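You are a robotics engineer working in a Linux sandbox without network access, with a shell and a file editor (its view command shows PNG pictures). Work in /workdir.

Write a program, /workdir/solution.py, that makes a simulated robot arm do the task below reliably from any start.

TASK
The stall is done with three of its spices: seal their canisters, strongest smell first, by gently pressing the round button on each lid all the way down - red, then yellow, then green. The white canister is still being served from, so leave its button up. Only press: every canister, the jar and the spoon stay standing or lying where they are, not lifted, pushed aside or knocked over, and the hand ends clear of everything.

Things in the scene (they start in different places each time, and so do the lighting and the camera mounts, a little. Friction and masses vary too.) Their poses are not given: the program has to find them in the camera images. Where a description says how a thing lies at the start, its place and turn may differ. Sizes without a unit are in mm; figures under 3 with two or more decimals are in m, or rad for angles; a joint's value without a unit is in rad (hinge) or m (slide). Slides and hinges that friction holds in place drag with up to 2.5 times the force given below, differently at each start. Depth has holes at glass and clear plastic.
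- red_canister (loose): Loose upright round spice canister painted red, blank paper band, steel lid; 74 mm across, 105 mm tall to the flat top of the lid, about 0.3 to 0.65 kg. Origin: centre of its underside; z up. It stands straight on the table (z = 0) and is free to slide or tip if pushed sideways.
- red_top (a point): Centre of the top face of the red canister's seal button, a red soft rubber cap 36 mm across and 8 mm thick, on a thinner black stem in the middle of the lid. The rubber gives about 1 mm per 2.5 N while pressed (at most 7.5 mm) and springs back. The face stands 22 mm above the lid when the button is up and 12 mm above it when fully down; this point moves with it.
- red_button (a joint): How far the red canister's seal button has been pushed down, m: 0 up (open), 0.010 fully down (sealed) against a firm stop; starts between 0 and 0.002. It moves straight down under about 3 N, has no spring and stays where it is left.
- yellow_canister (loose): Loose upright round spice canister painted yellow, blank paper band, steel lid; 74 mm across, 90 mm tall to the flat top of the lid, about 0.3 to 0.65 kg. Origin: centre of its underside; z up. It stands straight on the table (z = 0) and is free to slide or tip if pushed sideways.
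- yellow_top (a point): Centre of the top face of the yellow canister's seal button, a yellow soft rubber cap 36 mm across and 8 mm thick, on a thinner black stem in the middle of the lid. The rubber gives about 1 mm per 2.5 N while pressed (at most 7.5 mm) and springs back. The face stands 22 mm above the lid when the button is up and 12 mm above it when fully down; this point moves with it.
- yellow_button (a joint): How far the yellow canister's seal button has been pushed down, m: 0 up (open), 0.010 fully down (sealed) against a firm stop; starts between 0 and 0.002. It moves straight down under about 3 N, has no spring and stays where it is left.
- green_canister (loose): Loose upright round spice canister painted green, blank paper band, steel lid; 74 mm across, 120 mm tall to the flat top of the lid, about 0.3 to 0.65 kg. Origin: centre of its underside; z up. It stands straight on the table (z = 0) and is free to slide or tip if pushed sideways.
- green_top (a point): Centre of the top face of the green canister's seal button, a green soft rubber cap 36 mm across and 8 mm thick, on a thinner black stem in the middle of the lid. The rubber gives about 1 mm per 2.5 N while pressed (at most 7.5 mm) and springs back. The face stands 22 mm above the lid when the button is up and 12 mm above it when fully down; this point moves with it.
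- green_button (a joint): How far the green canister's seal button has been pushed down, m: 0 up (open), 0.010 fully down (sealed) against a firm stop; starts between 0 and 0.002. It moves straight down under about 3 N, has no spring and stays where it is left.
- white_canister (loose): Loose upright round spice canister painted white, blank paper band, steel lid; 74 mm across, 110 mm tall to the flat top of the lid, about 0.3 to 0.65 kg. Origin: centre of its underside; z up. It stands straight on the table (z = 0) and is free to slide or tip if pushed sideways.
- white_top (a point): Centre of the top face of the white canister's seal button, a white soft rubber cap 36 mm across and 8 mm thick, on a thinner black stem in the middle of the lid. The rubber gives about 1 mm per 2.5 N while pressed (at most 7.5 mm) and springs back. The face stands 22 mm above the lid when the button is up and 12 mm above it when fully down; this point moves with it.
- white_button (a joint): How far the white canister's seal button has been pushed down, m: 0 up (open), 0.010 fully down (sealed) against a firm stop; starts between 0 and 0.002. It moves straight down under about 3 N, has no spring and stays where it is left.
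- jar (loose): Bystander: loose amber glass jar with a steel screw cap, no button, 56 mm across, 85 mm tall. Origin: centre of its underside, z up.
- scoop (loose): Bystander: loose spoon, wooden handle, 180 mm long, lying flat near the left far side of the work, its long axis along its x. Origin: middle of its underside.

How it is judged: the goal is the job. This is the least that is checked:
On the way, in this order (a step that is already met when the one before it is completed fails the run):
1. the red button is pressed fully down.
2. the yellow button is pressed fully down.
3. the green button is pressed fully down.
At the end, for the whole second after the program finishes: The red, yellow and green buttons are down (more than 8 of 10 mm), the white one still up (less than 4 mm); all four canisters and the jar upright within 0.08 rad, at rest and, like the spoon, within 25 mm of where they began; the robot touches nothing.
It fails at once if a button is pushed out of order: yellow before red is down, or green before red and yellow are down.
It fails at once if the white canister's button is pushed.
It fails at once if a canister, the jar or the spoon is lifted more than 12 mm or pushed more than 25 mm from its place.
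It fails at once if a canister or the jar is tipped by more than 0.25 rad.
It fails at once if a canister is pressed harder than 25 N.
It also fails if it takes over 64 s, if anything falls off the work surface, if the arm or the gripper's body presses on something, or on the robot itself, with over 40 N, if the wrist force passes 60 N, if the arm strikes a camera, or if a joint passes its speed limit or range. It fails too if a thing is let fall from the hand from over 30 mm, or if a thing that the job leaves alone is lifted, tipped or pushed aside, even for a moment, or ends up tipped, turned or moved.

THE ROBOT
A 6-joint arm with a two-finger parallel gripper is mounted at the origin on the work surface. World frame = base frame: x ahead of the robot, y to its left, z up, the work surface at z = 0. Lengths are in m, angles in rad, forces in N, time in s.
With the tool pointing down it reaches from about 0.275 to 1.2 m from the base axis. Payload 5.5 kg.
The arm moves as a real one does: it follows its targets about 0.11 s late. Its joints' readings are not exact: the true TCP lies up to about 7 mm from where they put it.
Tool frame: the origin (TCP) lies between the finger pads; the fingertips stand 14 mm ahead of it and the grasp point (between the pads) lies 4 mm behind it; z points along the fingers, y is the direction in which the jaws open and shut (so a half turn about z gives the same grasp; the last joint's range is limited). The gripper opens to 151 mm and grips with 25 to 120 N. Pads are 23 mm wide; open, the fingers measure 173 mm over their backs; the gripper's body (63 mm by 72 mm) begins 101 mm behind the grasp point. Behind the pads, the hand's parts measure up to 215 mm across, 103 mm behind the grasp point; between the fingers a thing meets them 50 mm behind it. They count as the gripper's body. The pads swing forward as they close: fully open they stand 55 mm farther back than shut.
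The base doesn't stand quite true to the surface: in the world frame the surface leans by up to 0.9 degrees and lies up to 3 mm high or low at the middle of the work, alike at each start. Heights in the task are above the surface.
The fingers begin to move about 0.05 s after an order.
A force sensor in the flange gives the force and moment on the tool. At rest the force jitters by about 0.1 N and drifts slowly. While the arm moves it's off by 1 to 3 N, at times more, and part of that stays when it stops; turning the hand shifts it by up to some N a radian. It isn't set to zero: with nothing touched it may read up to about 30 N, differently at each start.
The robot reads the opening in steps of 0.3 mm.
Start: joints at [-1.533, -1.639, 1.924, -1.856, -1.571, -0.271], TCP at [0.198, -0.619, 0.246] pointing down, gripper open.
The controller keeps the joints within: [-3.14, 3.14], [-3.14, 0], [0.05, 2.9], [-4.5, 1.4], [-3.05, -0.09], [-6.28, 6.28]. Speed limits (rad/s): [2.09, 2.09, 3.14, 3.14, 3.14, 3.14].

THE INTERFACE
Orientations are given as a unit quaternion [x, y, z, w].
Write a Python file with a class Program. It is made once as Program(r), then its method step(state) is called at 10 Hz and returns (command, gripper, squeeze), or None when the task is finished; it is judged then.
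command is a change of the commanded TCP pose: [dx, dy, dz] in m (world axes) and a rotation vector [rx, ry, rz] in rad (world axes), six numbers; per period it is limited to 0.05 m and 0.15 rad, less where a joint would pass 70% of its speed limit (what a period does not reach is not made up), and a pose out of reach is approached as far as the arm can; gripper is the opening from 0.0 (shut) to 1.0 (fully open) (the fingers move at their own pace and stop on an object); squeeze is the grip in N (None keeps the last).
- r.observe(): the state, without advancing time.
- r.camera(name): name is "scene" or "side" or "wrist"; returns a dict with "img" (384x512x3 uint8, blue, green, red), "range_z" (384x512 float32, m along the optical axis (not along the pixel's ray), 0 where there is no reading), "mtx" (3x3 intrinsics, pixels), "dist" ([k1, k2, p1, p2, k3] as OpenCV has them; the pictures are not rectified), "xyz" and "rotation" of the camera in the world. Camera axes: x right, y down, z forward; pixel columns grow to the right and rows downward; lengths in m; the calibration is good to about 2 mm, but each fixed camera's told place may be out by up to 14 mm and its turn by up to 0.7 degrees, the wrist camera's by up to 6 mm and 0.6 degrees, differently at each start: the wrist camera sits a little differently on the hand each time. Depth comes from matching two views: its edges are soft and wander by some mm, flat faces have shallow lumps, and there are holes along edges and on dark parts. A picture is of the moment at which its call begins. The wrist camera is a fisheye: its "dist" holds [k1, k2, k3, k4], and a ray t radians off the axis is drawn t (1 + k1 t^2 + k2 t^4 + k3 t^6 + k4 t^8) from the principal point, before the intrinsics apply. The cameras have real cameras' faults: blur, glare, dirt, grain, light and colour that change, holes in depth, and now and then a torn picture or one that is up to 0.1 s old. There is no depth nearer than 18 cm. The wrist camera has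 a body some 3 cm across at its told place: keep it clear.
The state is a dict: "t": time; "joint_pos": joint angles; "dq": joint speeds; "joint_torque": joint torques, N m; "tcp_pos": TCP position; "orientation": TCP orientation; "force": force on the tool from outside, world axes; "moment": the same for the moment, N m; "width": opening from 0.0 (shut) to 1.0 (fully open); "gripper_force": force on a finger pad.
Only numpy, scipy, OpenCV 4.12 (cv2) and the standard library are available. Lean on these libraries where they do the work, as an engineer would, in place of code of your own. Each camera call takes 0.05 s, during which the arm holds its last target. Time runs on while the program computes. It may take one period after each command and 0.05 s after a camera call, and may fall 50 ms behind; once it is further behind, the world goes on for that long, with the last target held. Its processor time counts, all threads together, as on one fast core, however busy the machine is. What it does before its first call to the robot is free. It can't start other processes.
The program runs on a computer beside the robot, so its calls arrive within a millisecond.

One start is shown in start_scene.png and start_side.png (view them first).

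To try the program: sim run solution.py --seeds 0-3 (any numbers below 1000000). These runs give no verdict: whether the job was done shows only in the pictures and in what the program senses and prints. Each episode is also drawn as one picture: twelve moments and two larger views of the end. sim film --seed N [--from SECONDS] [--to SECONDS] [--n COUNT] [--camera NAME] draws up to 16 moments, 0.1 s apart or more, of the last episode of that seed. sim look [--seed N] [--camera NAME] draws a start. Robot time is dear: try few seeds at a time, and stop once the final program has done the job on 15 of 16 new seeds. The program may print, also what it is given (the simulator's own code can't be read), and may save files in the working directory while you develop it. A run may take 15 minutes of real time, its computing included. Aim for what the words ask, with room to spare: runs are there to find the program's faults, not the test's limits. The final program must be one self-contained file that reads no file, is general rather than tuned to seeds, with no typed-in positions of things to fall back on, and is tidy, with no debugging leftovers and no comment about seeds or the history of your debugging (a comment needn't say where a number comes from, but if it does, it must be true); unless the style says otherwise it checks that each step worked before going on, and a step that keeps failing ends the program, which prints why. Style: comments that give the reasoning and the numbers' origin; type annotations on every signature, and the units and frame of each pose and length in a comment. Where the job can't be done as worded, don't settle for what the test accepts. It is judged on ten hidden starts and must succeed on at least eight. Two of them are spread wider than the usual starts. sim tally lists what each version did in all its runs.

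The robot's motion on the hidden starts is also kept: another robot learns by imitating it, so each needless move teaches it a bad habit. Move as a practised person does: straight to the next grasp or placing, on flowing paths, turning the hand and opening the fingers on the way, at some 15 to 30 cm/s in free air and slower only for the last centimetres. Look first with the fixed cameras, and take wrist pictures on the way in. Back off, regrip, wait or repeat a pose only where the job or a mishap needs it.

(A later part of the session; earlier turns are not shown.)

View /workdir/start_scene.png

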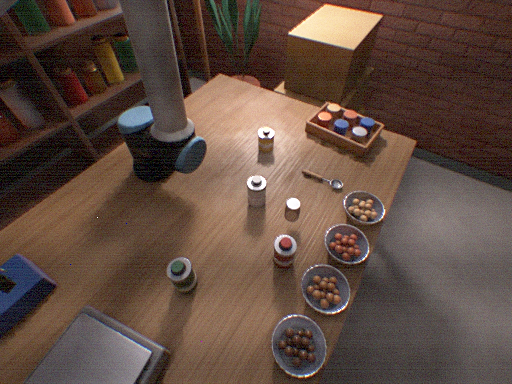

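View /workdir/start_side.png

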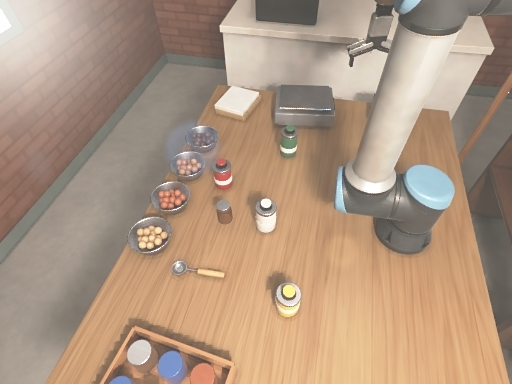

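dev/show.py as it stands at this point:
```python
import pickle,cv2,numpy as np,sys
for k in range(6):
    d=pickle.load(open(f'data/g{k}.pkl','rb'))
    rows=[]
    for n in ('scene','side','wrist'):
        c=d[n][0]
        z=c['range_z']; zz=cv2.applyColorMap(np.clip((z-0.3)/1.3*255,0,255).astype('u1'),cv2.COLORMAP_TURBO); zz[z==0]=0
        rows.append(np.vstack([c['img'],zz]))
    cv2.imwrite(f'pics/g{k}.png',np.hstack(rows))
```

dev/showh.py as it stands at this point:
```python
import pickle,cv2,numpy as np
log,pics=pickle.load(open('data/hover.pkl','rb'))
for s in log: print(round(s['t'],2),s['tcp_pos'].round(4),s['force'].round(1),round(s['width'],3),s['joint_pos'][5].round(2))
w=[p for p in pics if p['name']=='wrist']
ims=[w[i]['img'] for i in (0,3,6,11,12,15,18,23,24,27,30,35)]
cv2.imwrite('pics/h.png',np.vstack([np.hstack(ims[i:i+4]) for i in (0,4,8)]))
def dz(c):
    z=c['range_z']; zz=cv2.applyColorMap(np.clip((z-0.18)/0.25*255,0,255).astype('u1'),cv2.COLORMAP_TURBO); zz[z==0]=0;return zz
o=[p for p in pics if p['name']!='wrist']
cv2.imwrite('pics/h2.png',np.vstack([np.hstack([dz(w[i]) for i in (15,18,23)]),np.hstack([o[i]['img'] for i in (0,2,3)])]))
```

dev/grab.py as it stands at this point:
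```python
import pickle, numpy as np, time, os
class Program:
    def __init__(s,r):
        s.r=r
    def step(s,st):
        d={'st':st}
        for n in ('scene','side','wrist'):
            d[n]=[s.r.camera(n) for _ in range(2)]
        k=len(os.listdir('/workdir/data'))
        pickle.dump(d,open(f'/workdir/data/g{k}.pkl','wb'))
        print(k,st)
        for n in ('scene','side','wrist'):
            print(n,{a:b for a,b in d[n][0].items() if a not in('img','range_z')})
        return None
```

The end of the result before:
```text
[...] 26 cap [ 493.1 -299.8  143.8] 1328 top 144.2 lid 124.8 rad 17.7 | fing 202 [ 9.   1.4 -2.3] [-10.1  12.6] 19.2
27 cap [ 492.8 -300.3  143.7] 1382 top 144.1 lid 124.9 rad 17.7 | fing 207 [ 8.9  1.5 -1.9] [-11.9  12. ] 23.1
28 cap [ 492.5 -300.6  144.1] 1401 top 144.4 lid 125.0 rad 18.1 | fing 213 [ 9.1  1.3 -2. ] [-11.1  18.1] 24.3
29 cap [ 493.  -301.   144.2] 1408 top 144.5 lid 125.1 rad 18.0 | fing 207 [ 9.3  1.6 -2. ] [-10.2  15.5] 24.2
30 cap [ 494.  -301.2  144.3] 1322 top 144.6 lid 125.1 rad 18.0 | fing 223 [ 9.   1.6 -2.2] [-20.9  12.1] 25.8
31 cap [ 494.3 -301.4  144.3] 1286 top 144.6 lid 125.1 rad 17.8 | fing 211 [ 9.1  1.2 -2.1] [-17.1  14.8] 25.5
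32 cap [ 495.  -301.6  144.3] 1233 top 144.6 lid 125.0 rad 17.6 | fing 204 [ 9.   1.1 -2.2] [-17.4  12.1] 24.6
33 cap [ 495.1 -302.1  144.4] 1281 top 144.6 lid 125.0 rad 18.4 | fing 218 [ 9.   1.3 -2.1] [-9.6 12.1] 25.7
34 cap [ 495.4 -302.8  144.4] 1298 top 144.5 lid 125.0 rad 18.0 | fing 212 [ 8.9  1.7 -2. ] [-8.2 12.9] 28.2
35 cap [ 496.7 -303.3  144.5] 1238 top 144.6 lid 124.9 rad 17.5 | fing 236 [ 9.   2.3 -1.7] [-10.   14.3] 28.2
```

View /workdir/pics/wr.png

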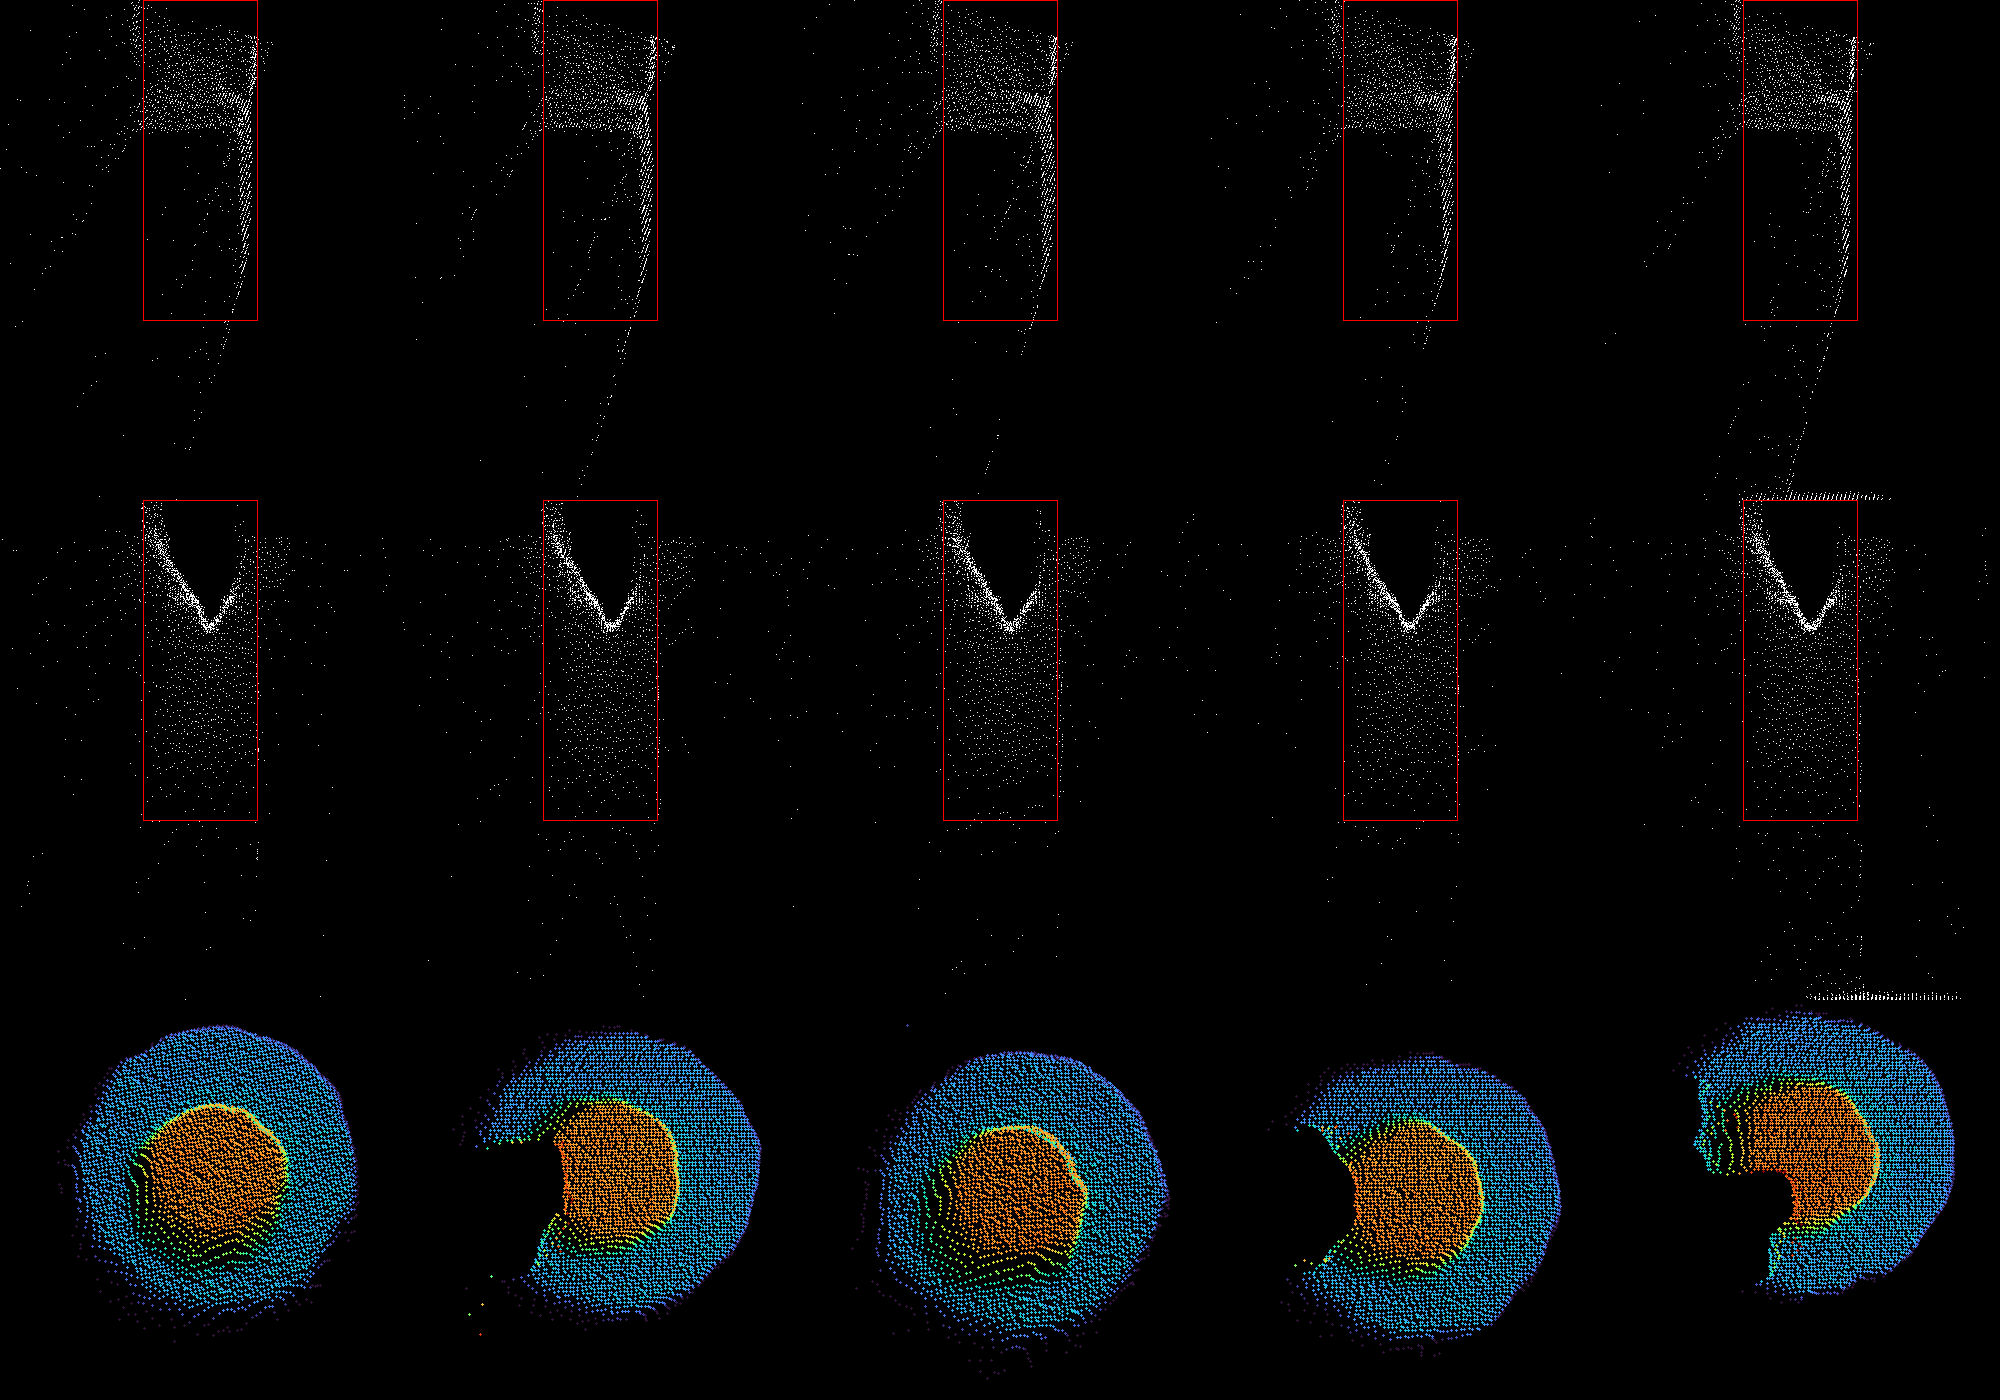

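```bash
cd /workdir; cat > solution.py <<'E'
"""Seal the red, yellow and green spice canisters by pressing their lid buttons in turn.

The fixed cameras find and name the canisters. The hand shuts on its way to the first one
and serves as a single finger. Wrist depth pictures taken on the way in centre it on each
button, the press is made under force control, and a picture on the way up checks it.

Lengths are in m, forces in N, angles in rad, times in s. "World" is the robot's base frame
(z up). "Tool" has its origin at the TCP, z along the fingers and y along the jaws' travel.
"""
from __future__ import annotations

from collections import deque
from dataclasses import dataclass
from typing import Any, Generator, Iterator

import cv2
import numpy as np
from scipy import ndimage
from scipy.optimize import linear_sum_assignment
from scipy.spatial.transform import Rotation

Array = np.ndarray
Command = tuple[Array, float, float]

# The canisters, from the task's description.
ORDER = ("red", "yellow", "green")
TOP_HEIGHT = {"red": 0.127, "yellow": 0.112, "green": 0.142, "white": 0.132}  # m over the table, button up
CAP_RADIUS = 0.018  # m
STROKE = 0.010  # m of button travel
SEALED_RISE = 0.014  # m of cap over lid: 12 mm fully down, 14 mm at the least that counts as down
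RUBBER = 2500.0  # N/m, the cap's stiffness

# The robot, from its description.
PERIOD = 0.1  # s
TIP_AHEAD = 0.014  # m, fingertips along tool z
PAD_SIDE = 0.0115  # m along tool x: the side of the 23 mm pads that faces the wrist camera
SHUT, SQUEEZE = 0.0, 25.0  # opening, and the lightest grip in N: nothing is held
INNER_RADIUS = 0.33  # m from the base axis; leaves room outside the 0.275 m limit of reach

# Motion.
SPEED = 0.25  # m/s in free air
CLIMB_SPEED = 0.16  # m/s up or down
BRAKING = 0.4  # m/s^2; half of ACCELERATION, so that a late change of aim can still be followed
ACCELERATION = 0.8  # m/s^2
CLEARANCE = 0.045  # m, fingertips over the tallest button; from there they hide under half of a cap
STANDOFF = 0.012  # m over the seen cap where the press begins: twice the wrist camera's 6 mm error
LOOK_RANGE = 0.065  # m from the button, level, at which the wrist pictures begin

# A button drags with at most 2.5 x 3 = 7.5 N and the moving sensor errs by up to 3 N, so 11 N
# read means that it is on its stop. The later values are for repeats; all are far below 25 N.
PRESS_FORCES = (11.0, 14.0, 16.0)


class Failure(Exception):
    """A step that could not be done; the message says why."""


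@dataclass
class Post:
    """A canister-sized thing in the fixed cameras' pictures."""

    top: Array  # m, world: centre of its top
    height: float  # m over the table
    tint: Array  # how red, yellow and green it is beside the other posts, in shares of brightness


@dataclass
class Cap:
    """A button's cap in a wrist picture."""

    top: Array  # m, world: centre of its face
    rise: float  # m of its face over the lid
    share: float  # how much of its face is in view, 0 to 1


def pixel_rays(picture: dict[str, Any], fisheye: bool) -> Array:
    """Each pixel's ray in the camera frame, scaled to z = 1."""
    rows, columns = picture["range_z"].shape
    pixels = np.dstack(np.meshgrid(np.arange(columns), np.arange(rows))).astype(float)
    undistort = cv2.fisheye.undistortPoints if fisheye else cv2.undistortPoints
    flat = undistort(pixels.reshape(-1, 1, 2), np.asarray(picture["mtx"]), np.asarray(picture["dist"]))
    return np.dstack([flat.reshape(rows, columns, 2), np.ones((rows, columns))])


def heights_over_table(points: Array) -> Array:
    """Heights (m) of points (m, world) over the table as this camera sees it.

    Fitting the table in each picture cancels its lean and most of the camera's pose error.
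    """
    # Those two errors together keep the table within about 40 mm of z = 0.
    table = points[np.abs(points[:, 2]) < 0.04][::8]
    if len(table) < 100:
        return np.zeros(len(points))
    design = np.c_[table[:, :2], np.ones(len(table))]
    inliers = np.ones(len(table), bool)
    for tolerance in (0.015, 0.008, 0.008):  # m, narrowing to twice the depth's lumpiness
        plane = np.linalg.lstsq(design[inliers], table[inliers, 2], rcond=None)[0]
        inliers = np.abs(design @ plane - table[:, 2]) < tolerance
    return points[:, 2] - points[:, :2] @ plane[:2] - plane[2]


def find_posts(cloud: Array, image: Array) -> list[Post]:
    """Free-standing things of a canister's size in a fixed camera's cloud (m, world)."""
    # Only what lies ahead of the robot and within its reach can be part of the job.
    reach = np.hypot(cloud[..., 0], cloud[..., 1])
    ahead = (cloud[..., 0] > 0.15) & (reach > 0.2) & (reach < 1.0)
    points, colours = cloud[ahead], cv2.blur(image, (2, 2))[ahead]  # the blur tames grain
    heights = heights_over_table(points)
    standing = (heights > 0.015) & (heights < 0.3)
    points, heights, colours = points[standing], heights[standing], colours[standing].astype(float)

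    # Seen from above, every lid (90 mm high or more) is a dense patch of high points.
    high = heights > 0.075
    cell = 0.005  # m
    edges = (np.arange(0.1, 1.0, cell), np.arange(-1.0, 1.0, cell))
    density = ndimage.gaussian_filter(np.histogram2d(*points[high, :2].T, bins=edges)[0], 0.02 / cell)
    peaks = np.argwhere((density == ndimage.maximum_filter(density, 13)) & (density > 0.2))

    posts: list[Post] = []
    for row, column in peaks:
        centre = np.array([edges[0][row], edges[1][column]]) + cell / 2
        distance = np.linalg.norm(points[:, :2] - centre, axis=1)
        upper = high & (distance < 0.045)  # the 37 mm radius and a soft edge
        if upper.sum() < 40:
            continue
        height = float(np.percentile(heights[upper], 95))
        if not 0.098 < height < 0.156:  # 14 mm beyond the lowest and highest button; the jar is 85 mm
            continue
        lid_and_cap = heights > height - 0.028
        for _ in range(3):
            centre = points[lid_and_cap & (distance < 0.048), :2].mean(axis=0)
            distance = np.linalg.norm(points[:, :2] - centre, axis=1)
        own = distance < 0.045
        around = (distance > 0.052) & (distance < 0.068)
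        if (lid_and_cap & around).sum() > 0.4 * (lid_and_cap & own).sum():
            continue  # part of something wider
        if any(np.linalg.norm(post.top[:2] - centre) < 0.04 for post in posts):
            continue
        # Steel and paper make up over half of the pixels, so paint shows in the outer fifths.
        blue, green, red = colours[own].T / (colours[own].sum(axis=1) + 30.0)
        tint = np.percentile([red - green, green - blue, green - red], 80, axis=1)
        posts.append(Post(np.r_[centre, np.percentile(points[upper, 2], 95)], height, tint))

    if posts:
        cast = np.median([post.tint for post in posts], axis=0)  # the colour of the light
        for post in posts:
            post.tint = post.tint - cast
    return posts


def name_canisters(sightings: list[Post]) -> dict[str, Array] | None:
    """Each canister's button top (m, world), or None while the sightings leave doubt."""
    groups: list[list[Post]] = []
    for post in sightings:
        # The cameras may disagree by some 40 mm; two canisters are at least 74 mm apart.
        gaps = [np.linalg.norm(group[0].top[:2] - post.top[:2]) for group in groups]
        if gaps and min(gaps) < 0.05:
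            groups[int(np.argmin(gaps))].append(post)
        else:
            groups.append([post])
    groups = [group for group in groups if len(group) >= 2]  # one picture alone may be torn
    if len(groups) < len(TOP_HEIGHT):
        return None

    heights = np.array([np.median([post.height for post in group]) for group in groups])
    tints = np.array([np.mean([post.tint for post in group], axis=0) for group in groups])
    misfit = heights[:, None] - np.array(list(TOP_HEIGHT.values()))
    # Heights are good to about 5 mm and tints to about 0.02. White is the one with no tint.
    cost = 0.5 * (misfit / 0.005) ** 2 - np.c_[tints, np.zeros(len(groups))] / 0.02
    names, chosen = linear_sum_assignment(cost.T)
    # Red and white differ by only 5 mm in height, so red must also look clearly red.
    if np.abs(misfit[chosen, names]).max() > 0.013 or tints[chosen[0], 0] < 0.04:
        return None
    return {name: np.mean([post.top for post in groups[index]], axis=0) for name, index in zip(TOP_HEIGHT, chosen)}


def find_cap(cloud: Array, expected: Array) -> Cap | None:
    """The cap near `expected` (m, world) in a wrist cloud (m, world).

    It is found by shape, as a level disc over a level ring: glare can bleach its colour away.
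    """
    height = np.nan_to_num(cloud[..., 2], nan=-1.0).astype(np.float32)
    # Depth edges are soft ramps; a pixel's neighbours differ by under 2.5 mm only on level faces.
    level = cv2.morphologyEx(height, cv2.MORPH_GRADIENT, np.ones((3, 3), np.uint8)) < 0.0025
    level &= np.hypot(cloud[..., 0] - expected[0], cloud[..., 1] - expected[1]) < 0.08
    level &= np.abs(height - expected[2]) < 0.05
    labels = cv2.connectedComponents(level.astype(np.uint8), connectivity=4)[1][level]
    points = cloud[level]

    caps = []
    for label in np.flatnonzero(np.bincount(labels) > 100):
        face = points[labels == label]
        outline = cv2.convexHull((face[:, :2] * 1000.0).astype(np.float32))  # mm, world
        # Unlike the centroid, this circle keeps its centre while the fingers hide up to half the disc.
        centre_mm, radius_mm = cv2.minEnclosingCircle(outline)
        top = np.r_[np.array(centre_mm) / 1000.0, np.median(face[:, 2])]
        # The soft edge takes a few mm off the disc.
        if not CAP_RADIUS - 0.007 < radius_mm / 1000.0 < CAP_RADIUS + 0.003:
            continue
        distance = np.linalg.norm(points[:, :2] - top[:2], axis=1)
        lid = points[(distance > 0.023) & (distance < 0.034), 2]  # between the cap's edge and the rim
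        if len(lid) < 100:
            continue
        rise = float(top[2] - np.median(lid))
        # 40 mm covers the fixed cameras' error and cannot reach a neighbour's cap.
        if 0.007 < rise < 0.027 and np.linalg.norm(top - expected) < 0.04:
            caps.append(Cap(top, rise, cv2.contourArea(outline) / (np.pi * radius_mm**2)))
    return max(caps, key=lambda cap: cap.share, default=None)


def find_mount_error(cloud: Array, tcp: Array, hand: Rotation) -> Array | None:
    """How far (m, tool) a wrist cloud (m, world) shows the shut pads from where they are.

    That is the error of the camera's told mount, and it shifts a nearby cap almost equally.
    `tcp` (m, world) and `hand` (tool to world) are the tool's pose for that picture.
    """
    near = np.abs(cloud[..., 2] - tcp[2] - 0.005) < 0.007  # a slice through the middle of the pads
    points = hand.inv().apply(cloud[near] - tcp) if near.any() else np.empty((0, 3))
    points = points[(np.abs(points[:, 0] - PAD_SIDE) < 0.012) & (np.abs(points[:, 1]) < 0.025)]
    if len(points) < 80:
        return None
    side = np.median(points[:, 0])
    across = points[np.abs(points[:, 0] - side) < 0.002, 1]
    if len(across) < 60:
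        return None
    return np.array([side - PAD_SIDE, np.percentile(across, [10, 90]).mean(), 0.0])


def closing_speed(distance: float, limit: float) -> float:
    """The speed (m/s), up to `limit`, from which whole periods of braking stop in `distance` (m)."""
    half_step = BRAKING * PERIOD / 2
    return min(limit, distance / PERIOD, np.sqrt(2 * BRAKING * distance + half_step**2) - half_step)


def heading(start: Array, goal: Array) -> Array:
    """Level unit vector from `start` to `goal` (m, world xy), bent round the base if need be."""
    line = goal - start
    length = np.linalg.norm(line)
    if length < 1e-6:
        return np.zeros(2)
    along = -start @ line / length
    nearest = start + along * line / length
    radius = min(INNER_RADIUS, np.linalg.norm(start), np.linalg.norm(goal))
    if 0.03 < along < length and np.linalg.norm(nearest) < radius:
        line = nearest * radius / np.linalg.norm(nearest) - start
    return line / np.linalg.norm(line)


class Program:
    """The job as one generator, which yields a command for each period."""

    def __init__(self, r: Any) -> None:
        self.robot = r
        self.state: dict[str, Any] = {}
        self.rays: dict[str, Array] = {}
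        self.tip = np.zeros(3)  # m, world: the commanded place of the shut fingertips
        self.velocity = np.zeros(3)  # m/s, world, as last commanded
        self.turn_left = 0.0  # rad about world z that the hand has yet to turn
        self.buttons: dict[str, Array] = {}  # m, world: best estimate of each button's top
        self.mount_errors: list[Array] = []  # m, tool
        self.recent_force: deque[float] = deque(maxlen=9)  # N, world z
        self.job = self.run()

    def step(self, state: dict[str, Any]) -> Command | None:
        self.state = state
        self.recent_force.append(float(state["force"][2]))
        return next(self.job, None)

    def run(self) -> Iterator[Command]:
        self.tip = self.measured_tip()
        try:
            self.buttons = self.survey()
            # Turning with the base keeps the wrist camera on the far side, where the fingers
            # seldom come between it and the next button.
            middle = np.mean([self.buttons[name] for name in ORDER], axis=0)
            self.turn_left = np.arctan2(middle[1], middle[0]) - np.arctan2(self.tip[1], self.tip[0])
            for name in ORDER:
                yield from self.seal(name)
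            print("Sealed: " + ", ".join(ORDER))
        except Failure as failure:
            print(f"Stopped: {failure}")
        yield from self.withdraw()

    def seal(self, name: str) -> Iterator[Command]:
        """Press one button until it is known to be down."""
        yield from self.approach(name)
        for force in PRESS_FORCES:
            felt_stop = yield from self.press(name, force)
            rise = yield from self.lift_and_check(name)
            # Should no picture show the cap, having felt the stop is proof enough.
            if felt_stop and (rise is None or rise < SEALED_RISE):
                return
            print(f"The {name} button is not surely down (stop felt: {felt_stop}, cap over lid: {rise} m)")
            if force != PRESS_FORCES[-1]:
                yield from self.approach(name)
        raise Failure(f"the {name} button did not go down in {len(PRESS_FORCES)} presses")

    # Sensing

    def measured_tip(self) -> Array:
        """Where the shut fingertips are (m, world); the tool always points down."""
        return np.asarray(self.state["tcp_pos"], float) - [0.0, 0.0, TIP_AHEAD]

    def capture(self, camera: str) -> tuple[Array, Array]:
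        """A camera's cloud (m, world, NaN where there is no depth) and its colour image."""
        picture = self.robot.camera(camera)
        if camera not in self.rays:
            self.rays[camera] = pixel_rays(picture, fisheye=camera == "wrist")
        depth = cv2.medianBlur(np.asarray(picture["range_z"], np.float32), 3)  # fills pinholes
        local = self.rays[camera] * np.where(depth > 0, depth, np.nan)[..., None]
        to_world = np.c_[Rotation.from_quat(picture["rotation"]).as_matrix(), picture["xyz"]]
        return cv2.transform(local, to_world), picture["img"]

    def survey(self) -> dict[str, Array]:
        """Every canister's button top (m, world), from the fixed cameras."""
        sightings: list[Post] = []
        for _ in range(6):
            for camera in ("scene", "side"):
                sightings += find_posts(*self.capture(camera))
            buttons = name_canisters(sightings)
            if buttons is not None:
                return buttons
        raise Failure("the fixed cameras could not find and tell apart the four canisters")

    def look(self, name: str) -> Cap | None:
        """One button's cap from a wrist picture, corrected for the camera's mount."""
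        state = self.robot.observe()
        cloud, _ = self.capture("wrist")
        hand = Rotation.from_quat(state["orientation"])
        if state["width"] < 0.02:
            error = find_mount_error(cloud, np.asarray(state["tcp_pos"]), hand)
            if error is not None:
                self.mount_errors.append(error)
        cap = find_cap(cloud, self.buttons[name])
        if cap is not None and self.mount_errors:
            cap.top = cap.top - hand.apply(np.median(self.mount_errors, axis=0))
        return cap

    # Motion

    def tallest(self) -> float:
        """The highest button top (m, world z)."""
        return max(top[2] for top in self.buttons.values())

    def command(self, velocity: Array, turn: float = 0.0) -> Command:
        """One period at `velocity` (m/s, world), turning by `turn` (rad about world z)."""
        self.velocity = velocity
        self.tip = self.tip + velocity * PERIOD
        self.turn_left -= turn
        return np.r_[velocity * PERIOD, 0.0, 0.0, turn], SHUT, SQUEEZE

    def steer(self, goal: Array, level_speed: float = SPEED, run_on: float = 0.0) -> Command:
        """One period of smooth motion of the fingertips towards `goal` (m, world).

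        `run_on` (m) is how much lower the next motion will go, so the descent need not stop.
        """
        distance = float(np.linalg.norm(goal[:2] - self.tip[:2]))
        climb = goal[2] - run_on - self.tip[2]
        wanted = np.r_[
            heading(self.tip[:2], goal[:2]) * closing_speed(distance, level_speed),
            np.sign(climb) * closing_speed(abs(climb), CLIMB_SPEED),
        ]
        change = wanted - self.velocity
        velocity = self.velocity + change * min(1.0, ACCELERATION * PERIOD / max(np.linalg.norm(change), 1e-9))
        # The hand's turn is spread over the way, so that both end together.
        progress = min(1.0, np.linalg.norm(velocity[:2]) * PERIOD / max(distance, 1e-9))
        return self.command(velocity, float(np.clip(self.turn_left * progress, -0.12, 0.12)))

    def approach(self, name: str) -> Iterator[Command]:
        """Arc over the canisters to just above a button, sighting it on the way in."""
        first_guess = self.buttons[name]
        seen: list[Array] = []  # m, world
        sure = False
        misses = 0
        # Places (m, tool) to look from if the cap stays hidden: -x brings it out from behind
        # the fingers, and y moves it off a dirty spot of the lens.
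        vantages = np.array([[0.0, 0.0, 0.0], [-0.03, 0.0, 0.0], [-0.03, 0.04, 0.0], [-0.03, -0.04, 0.0]])
        for _ in range(120):  # 12 s, twice the longest way with every vantage
            distance = np.linalg.norm(self.buttons[name][:2] - self.tip[:2])
            if not sure and distance < LOOK_RANGE:
                cap = self.look(name)
                if cap is not None and cap.share > 0.55:
                    # A stale or torn picture is off on its own, so two must agree.
                    agreeing = [top for top in seen if np.linalg.norm(top - cap.top) < 0.003]
                    sure = bool(agreeing)
                    seen.append(cap.top)
                    self.buttons[name] = np.mean(agreeing + [cap.top], axis=0)
                elif np.linalg.norm(self.velocity[:2]) < 0.02:
                    misses += 1
            if misses // 3 >= len(vantages):
                raise Failure(f"the wrist camera could not find the {name} button")

            button = self.buttons[name]
            distance = np.linalg.norm(button[:2] - self.tip[:2])
            cruise, standoff = self.tallest() + CLEARANCE, button[2] + STANDOFF
            if sure and distance < 0.001 and self.tip[2] < standoff + 0.002:
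                break
            if sure and distance < 0.04:  # no other cap is this near: round the corner and come down
                yield self.steer(np.r_[button[:2], standoff + (cruise - standoff) * distance / 0.04], run_on=0.002)
                continue
            aside = Rotation.from_quat(self.state["orientation"]).apply(vantages[0 if sure else misses // 3])
            # Level speed grows as the fingertips rise past the tallest button.
            freedom = np.clip((self.tip[2] - self.tallest() + 0.02) / 0.045, 0.0, 1.0)
            # From the high start the hand sinks to cruising height evenly along the way.
            sink = max(0.0, self.tip[2] - cruise) * min(1.0, 0.005 / max(distance - LOOK_RANGE, 1e-9))
            yield self.steer(np.r_[(button + aside)[:2], max(cruise, self.tip[2] - sink)], SPEED * freedom)
        else:
            raise Failure(f"the hand did not arrive over the {name} button")

        # The fixed cameras' error is much the same for all the canisters.
        for other in self.buttons.keys() - {name}:
            self.buttons[other] = self.buttons[other] + self.buttons[name] - first_guess

    def press(self, name: str, force: float) -> Generator[Command, None, bool]:
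        """Push straight down until the button bears `force` (N); tell whether it did."""
        zero = np.median(self.recent_force)  # N, world z: the sensor's offset, read in free air
        aim = force + 1.5  # N; the force nears its aim ever more slowly, so aim a little past
        # Lowest place (m, world z): stroke, the rubber's give, and the standoff's allowance for error.
        floor = self.buttons[name][2] - STROKE - aim / RUBBER - STANDOFF
        held = 0
        for _ in range(50):
            felt = self.state["force"][2] - zero
            held = held + 1 if felt >= force else 0
            if held == 2:  # one reading alone may be a jolt
                return True
            # The target leads the fingertips by no more than the rubber can take up below the
            # aim, so the arm's lag cannot overshoot it wherever the stop is met.
            target = self.measured_tip()[2] - (aim - felt) / RUBBER
            if target < floor:
                break
            yield self.command(np.array([0.0, 0.0, np.clip((target - self.tip[2]) / PERIOD, -0.035, 0.035)]))
        return False

    def lift_and_check(self, name: str) -> Generator[Command, None, float | None]:
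        """Rise off a button and, still rising, measure its cap's height over the lid (m)."""
        goal = np.r_[self.tip[:2], self.tallest() + CLEARANCE]
        rise = None
        pictures = 0
        for _ in range(20):
            yield self.steer(goal)
            # From the cap's former height on, the fingertips are clear of it and the rubber is at rest.
            if self.measured_tip()[2] > self.buttons[name][2] + 0.005:
                cap = self.look(name)
                pictures += 1
                rise = rise if cap is None else cap.rise
                if pictures == 4 or (rise is not None and rise < SEALED_RISE):
                    break
        return rise

    def withdraw(self) -> Iterator[Command]:
        """Come to rest clear of everything."""
        if not self.buttons:
            return
        goal = np.r_[self.tip[:2], max(self.tip[2], self.tallest() + CLEARANCE)]
        for _ in range(20):
            if np.linalg.norm(self.measured_tip() - goal) < 0.003:
                return
            yield self.steer(goal)
E
cat > dev/off.py <<'E'
import sys,pickle,time,glob,numpy as np
sys.path.insert(0,'.');import solution as S
class Rb:
    def __init__(s,d):s.d=d;s.n=0
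    def camera(s,n):s.n+=1;return s.d[n][((s.n-1)//2)%2]
for k in range(6):
    rb=Rb(pickle.load(open(f'data/g{k}.pkl','rb')));p=S.Program(rb);t=time.time();b=p.survey()
    print(k,rb.n,round(time.time()-t,3),{a:v.round(3).tolist() for a,v in b.items()})
log,pics=pickle.load(open('data/hover.pkl','rb'))
w=[p for p in pics if p['name']=='wrist']
T=[(0.542,-0.083,0.127),(0.553,0.21,0.112),(0.49,-0.289,0.142)]
class W:
    def observe(s):return s.c['st']
    def camera(s,n):return s.c
r=W();p=S.Program(r)
for i,c in enumerate(w):
    r.c=c;p.buttons={'a':np.array(T[i//12])};t=time.time();cap=p.look('a')
    print(i,round(time.time()-t,3),cap and ((cap.top*1e3).round(1),round(cap.rise*1e3,1),round(cap.share,2)),(p.mount_errors[-1]*1e3).round(1),len(p.mount_errors))
E
python3 dev/off.py
```

```text
0 2 0.405 {'red': [0.542, -0.084, 0.125], 'yellow': [0.553, 0.209, 0.116], 'green': [0.49, -0.289, 0.139], 'white': [0.457, 0.054, 0.137]}
1 2 0.272 {'red': [0.456, -0.308, 0.119], 'yellow': [0.55, 0.218, 0.113], 'green': [0.677, 0.12, 0.14], 'white': [0.521, -0.091, 0.124]}
2 2 0.265 {'red': [0.516, 0.253, 0.124], 'yellow': [0.428, -0.34, 0.105], 'green': [0.657, 0.076, 0.139], 'white': [0.598, -0.058, 0.128]}
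3 2 0.249 {'red': [0.567, 0.01, 0.12], 'yellow': [0.669, -0.148, 0.104], 'green': [0.498, 0.245, 0.138], 'white': [0.684, 0.228, 0.13]}
4 2 0.279 {'red': [0.566, -0.038, 0.124], 'yellow': [0.536, -0.173, 0.107], 'green': [0.41, 0.23, 0.143], 'white': [0.422, -0.192, 0.129]}
5 2 0.281 {'red': [0.663, 0.2, 0.127], 'yellow': [0.465, 0.094, 0.108], 'green': [0.497, -0.218, 0.135], 'white': [0.531, -0.044, 0.13]}
0 0.04 (array([549.4, -90. , 131.4]), 19.6, 0.87) [-2.5  1.8  0. ] 1
1 0.012 (array([548.8, -89.4, 131.4]), 19.6, 0.88) [-2.5  1.8  0. ] 2
2 0.011 (array([548.3, -89.7, 131.5]), 19.7, 0.88) [-4.8  6.5  0. ] 3
3 0.01 (array([549.3, -88.2, 131.4]), 19.7, 0.84) [-2.3  2.3  0. ] 4
4 0.011 (array([548.5, -89.1, 131.2]), 19.5, 0.91) [-2.3  2.1  0. ] 5
5 0.013 (array([548. , -88.3, 131.2]), 19.6, 0.88) [-2.3  1.8  0. ] 6
6 0.011 (array([548.6, -88.5, 131.1]), 19.5, 0.86) [-2.5  2.4  0. ] 7
7 0.01 (array([548.7, -87.9, 131.2]), 19.6, 0.86) [-2.6  2.2  0. ] 8
8 0.011 (array([549. , -87.6, 131. ]), 19.6, 0.84) [-2.1  2.3  0. ] 9
9 0.01 (array([549.6, -88.2, 131. ]), 19.6, 0.8) [-2.3  1.2  0. ] 10
10 0.01 (array([550. , -88.7, 131. ]), 19.7, 0.77) [-2.4  1.6  0. ] 11
11 0.01 (array([549.3, -88.6, 130.9]), 19.6, 0.68) [-2.3  2.   0. ] 12
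12 0.01 (array([560.5, 208.9, 120.2]), 20.1, 0.91) [-2.1  2.9  0. ] 13
13 0.011 (array([560.8, 210.8, 120.2]), 20.3, 0.84) [-2.5  2.1  0. ] 14
14 0.011 (array([560.6, 210.1, 119.9]), 20.0, 0.9) [-2.2  2.3  0. ] 15
15 0.012 (array([559.9, 210.3, 119.7]), 19.9, 0.88) [-2.2  2.2  0. ] 16
16 0.01 (array([560.3, 210.6, 119.9]), 20.2, 0.87) [-2.3  1.6  0. ] 17
17 0.01 (array([560. , 210.7, 119.7]), 20.0, 0.88) [-2.4  2.   0. ] 18
18 0.009 (array([559.3, 210.3, 119.4]), 19.5, 0.9) [-2.4  2.   0. ] 19
19 0.01 (array([559.6, 210.5, 119.4]), 19.6, 0.88) [-2.5  2.5  0. ] 20
20 0.011 (array([560.4, 211.1, 119.2]), 19.7, 0.85) [-2.4  1.6  0. ] 21
21 0.01 (array([560.9, 210.7, 119.2]), 19.8, 0.79) [-2.6  2.3  0. ] 22
22 0.01 (array([560.4, 210.1, 119.2]), 19.8, 0.71) [-2.5  2.1  0. ] 23
23 0.01 (array([560.4, 209.7, 119.1]), 19.8, 0.65) [-2.6  2.6  0. ] 24
24 0.01 (array([ 495. , -297.2,  144.3]), 20.5, 0.89) [-2.2  1.9  0. ] 25
25 0.01 (array([ 493.7, -297.6,  144.4]), 20.5, 0.88) [-1.7 -2.9  0. ] 26
26 0.011 (array([ 495. , -298.2,  144.3]), 20.2, 0.9) [-2.2  2.1  0. ] 27
27 0.01 (array([ 495. , -299.1,  144.3]), 20.1, 0.92) [-2.5  1.9  0. ] 28
28 0.01 (array([ 495. , -299.1,  144.6]), 20.4, 0.87) [-2.3  2.1  0. ] 29
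29 0.01 (array([ 495.3, -299.4,  144.7]), 20.5, 0.88) [-2.1  1.9  0. ] 30
30 0.011 (array([ 495.7, -299.4,  144.8]), 20.6, 0.84) [-2.4  2.1  0. ] 31
31 0.01 (array([ 495.4, -299.5,  144.8]), 20.5, 0.83) [-2.3  1.5  0. ] 32
32 0.01 (array([ 495.7, -299.3,  144.8]), 20.6, 0.82) [-2.3  1.9  0. ] 33
33 0.01 (array([ 496.2, -299.2,  144.7]), 20.5, 0.82) [-2.5  2.1  0. ] 34
34 0.011 (array([ 495.2, -298.9,  144.7]), 20.4, 0.76) [-2.6  2.   0. ] 35
35 0.009 (array([ 495.6, -299.6,  144.7]), 20.5, 0.66) [-2.3  1.9  0. ] 36
```

```bash
cd /workdir; python3 - <<'E'
s=open('solution.py').read()
def rep(a,b):
    global s
    assert s.count(a)==1,a
    s=s.replace(a,b)
rep('''def pixel_rays(''','''def pose_matrix(position: Array, quaternion: Array) -> Array:
    """The 4x4 transform of a frame at `position` (m) with orientation `quaternion` (x, y, z, w)."""
    pose = np.eye(4)
    pose[:3, :3] = Rotation.from_quat(quaternion).as_matrix()
    pose[:3, 3] = position
    return pose


def pixel_rays(''')
rep('''def find_mount_error(cloud: Array, tcp: Array, hand: Rotation) -> Array | None:
    """How far (m, tool) a wrist cloud (m, world) shows the shut pads from where they are.

    That is the error of the camera's told mount, and it shifts a nearby cap almost equally.
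    `tcp` (m, world) and `hand` (tool to world) are the tool's pose for that picture.
    """
    near = np.abs(cloud[..., 2] - tcp[2] - 0.005) < 0.007  # a slice through the middle of the pads
    points = hand.inv().apply(cloud[near] - tcp) if near.any() else np.empty((0, 3))
''','''def find_mount_error(cloud: Array, tool: Array) -> Array | None:
    """How far (m, tool) a wrist cloud (m, world) shows the shut pads from where they are.

    That is the error of the camera's told mount, and it shifts a nearby cap almost equally.
    `tool` is the tool's pose (4x4, m, tool to world) at the moment of the picture.
    """
    near = np.abs(cloud[..., 2] - tool[2, 3] - 0.005) < 0.007  # a slice through the middle of the pads
    points = (cloud[near] - tool[:3, 3]) @ tool[:3, :3]
''')
rep('''        self.mount_errors: list''','''        self.tool_in_camera = np.eye(4)  # m, tool to wrist camera, as told
        self.mount_errors: list''')
rep('''        try:
            self.buttons''','''        # A picture may be older than the state, but it carries the pose of its own moment. With
        # this transform, taken at rest, that pose also tells where the tool was.
        _, _, camera = self.capture("wrist")
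        self.tool_in_camera = np.linalg.inv(camera) @ pose_matrix(self.state["tcp_pos"], self.state["orientation"])
        try:
            self.buttons''')
rep('''tuple[Array, Array]:
        """A camera's cloud (m, world, NaN where there is no depth) and its colour image."""''','''tuple[Array, Array, Array]:
        """A camera's cloud (m, world, NaN without depth), image and pose (4x4, m, camera to world)."""''')
rep('''        to_world = np.c_[Rotation.from_quat(picture["rotation"]).as_matrix(), picture["xyz"]]
        return cv2.transform(local, to_world), picture["img"]''','''        pose = pose_matrix(picture["xyz"], picture["rotation"])
        return cv2.transform(local, pose[:3]), picture["img"], pose''')
rep('''                sightings += find_posts(*self.capture(camera))''','''                cloud, image, _ = self.capture(camera)
                sightings += find_posts(cloud, image)''')
rep('''        state = self.robot.observe()
        cloud, _ = self.capture("wrist")
        hand = Rotation.from_quat(state["orientation"])
        if state["width"] < 0.02:
            error = find_mount_error(cloud, np.asarray(state["tcp_pos"]), hand)
''','''        cloud, _, camera = self.capture("wrist")
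        tool = camera @ self.tool_in_camera
        if self.state["width"] < 0.02:
            error = find_mount_error(cloud, tool)
''')
rep("hand.apply(np.median(self.mount_errors, axis=0))","tool[:3, :3] @ np.median(self.mount_errors, axis=0)")
open('solution.py','w').write(s)
E
cat > dev/tail.py <<'E'


import pickle as _pk, os as _os
_P = Program
class _Rb:
    def __init__(s,r): s.r=r;s.pics=[]
    def observe(s): return s.r.observe()
    def camera(s,n):
        c=s.r.camera(n);s.pics.append((n,c));return c
class Program(_P):
    def __init__(s,r):
        super().__init__(_Rb(r));s.log=[];s.phase='';s.ev=[]
    def step(s,st):
        c=super().step(st)
        s.log.append((s.phase,st,s.tip.copy()))
        if c is None:
            k=len([f for f in _os.listdir('/workdir/data') if f.startswith('r')])
            print('log',k,'pics',len(s.robot.pics),'mount',(np.median(s.mount_errors,0)*1e3).round(1) if s.mount_errors else None,len(s.mount_errors))
            _pk.dump((s.log,s.robot.pics,s.ev),open(f'/workdir/data/r{k}.pkl','wb'))
        return c
    def survey(s):
        b=super().survey();print({a:v.round(3).tolist() for a,v in b.items()},len(s.robot.pics));return b
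    def look(s,n):
        e=s.buttons[n].copy();c=super().look(n);s.ev.append((s.phase,len(s.robot.pics)-1,e,c));return c
    def approach(s,n):
        s.phase='app '+n;k=len(s.ev);g=s.buttons[n].copy();yield from super().approach(n)
        print(n,'t %.1f'%s.state['t'],'corr',((s.buttons[n]-g)*1e3).round(1),[e[3] and (round(e[3].rise*1e3,1),round(float(e[3].share),2)) for e in s.ev[k:]])
    def press(s,n,f):
        s.phase='press '+n;z=np.median(s.recent_force);k=len(s.log);t=s.state['t'];ok=yield from super().press(n,f)
        print('   press',ok,'%.1fs'%(s.state['t']-t),'F %.1f'%(s.state['force'][2]-z),'depth %.1f'%((s.buttons[n][2]-s.measured_tip()[2])*1e3));return ok
    def lift_and_check(s,n):
        s.phase='lift '+n;k=len(s.ev);r=yield from super().lift_and_check(n)
        print('   rise',[e[3] and (round(e[3].rise*1e3,1),((e[3].top-e[2])*1e3).round(1).tolist()) for e in s.ev[k:]]);return r
E
cat > dev/trace.py <<'E'
import pickle,sys,numpy as np
log,pics,ev=pickle.load(open(f'data/r{sys.argv[1]}.pkl','rb'))
for i,(ph,s,tip) in enumerate(log):
    v=np.linalg.norm(s['tcp_pos']-log[i-1][1]['tcp_pos'])/(s['t']-log[i-1][1]['t']) if i else 0
    print('%-13s %.2f'%(ph,s['t']),((s['tcp_pos']-[0,0,.014])*1e3).round(1),'cmd',(tip*1e3).round(1),'v %.2f'%v,s['force'].round(1),'%.2f'%s['width'])
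E
cat solution.py dev/tail.py > dev/dbg.py; sim run dev/dbg.py --seeds 0; python3 dev/trace.py 0
```

```text
seed 0: ran (20.04 s, 0.54 s of it while the program computed)
  peaks (forces smoothed over 0.04 s; joint_speed as a share of its limit): {'wrist_N': 12.02, 'joint_speed': 0.25}
  printed:
    {'red': [0.544, -0.083, 0.126], 'yellow': [0.553, 0.21, 0.116], 'green': [0.49, -0.291, 0.136], 'white': [0.457, 0.053, 0.136]} 3
    red t 3.9 corr [ 4.2 -5.5  5. ] [(19.5, 0.91), (19.7, 0.88)]
       press True 2.5s F 11.2 depth 15.7
       rise [(11.8, [1.4, -0.2, -8.4])]
    yellow t 8.6 corr [ 2.6  5.8 -0.9] [(20.1, 0.84), (19.9, 0.87)]
       press True 4.1s F 11.0 depth 16.0
       rise [(11.8, [1.4, -0.5, -8.7])]
    green t 15.7 corr [-2.2 -6.9  4.6] [(20.4, 0.88), (20.6, 0.86)]
       press True 2.3s F 11.0 depth 15.4
       rise [(11.8, [3.4, -3.2, -8.3])]
    Sealed: red, yellow, green
    log 0 pics 12 mount [-2.3  1.9  0. ] 9
seed 0 drawn, picture: /workdir/pics/film_8_0.png
1 run
Traceback (most recent call last):
  File "/workdir/dev/trace.py", line 2, in <module>
    log,pics,ev=pickle.load(open(f'data/r{sys.argv[1]}.pkl','rb'))
                ~~~~~~~~~~~^^^^^^^^^^^^^^^^^^^^^^^^^^^^^^^^^^^^^^^
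ModuleNotFoundError: No module named 'program'
```

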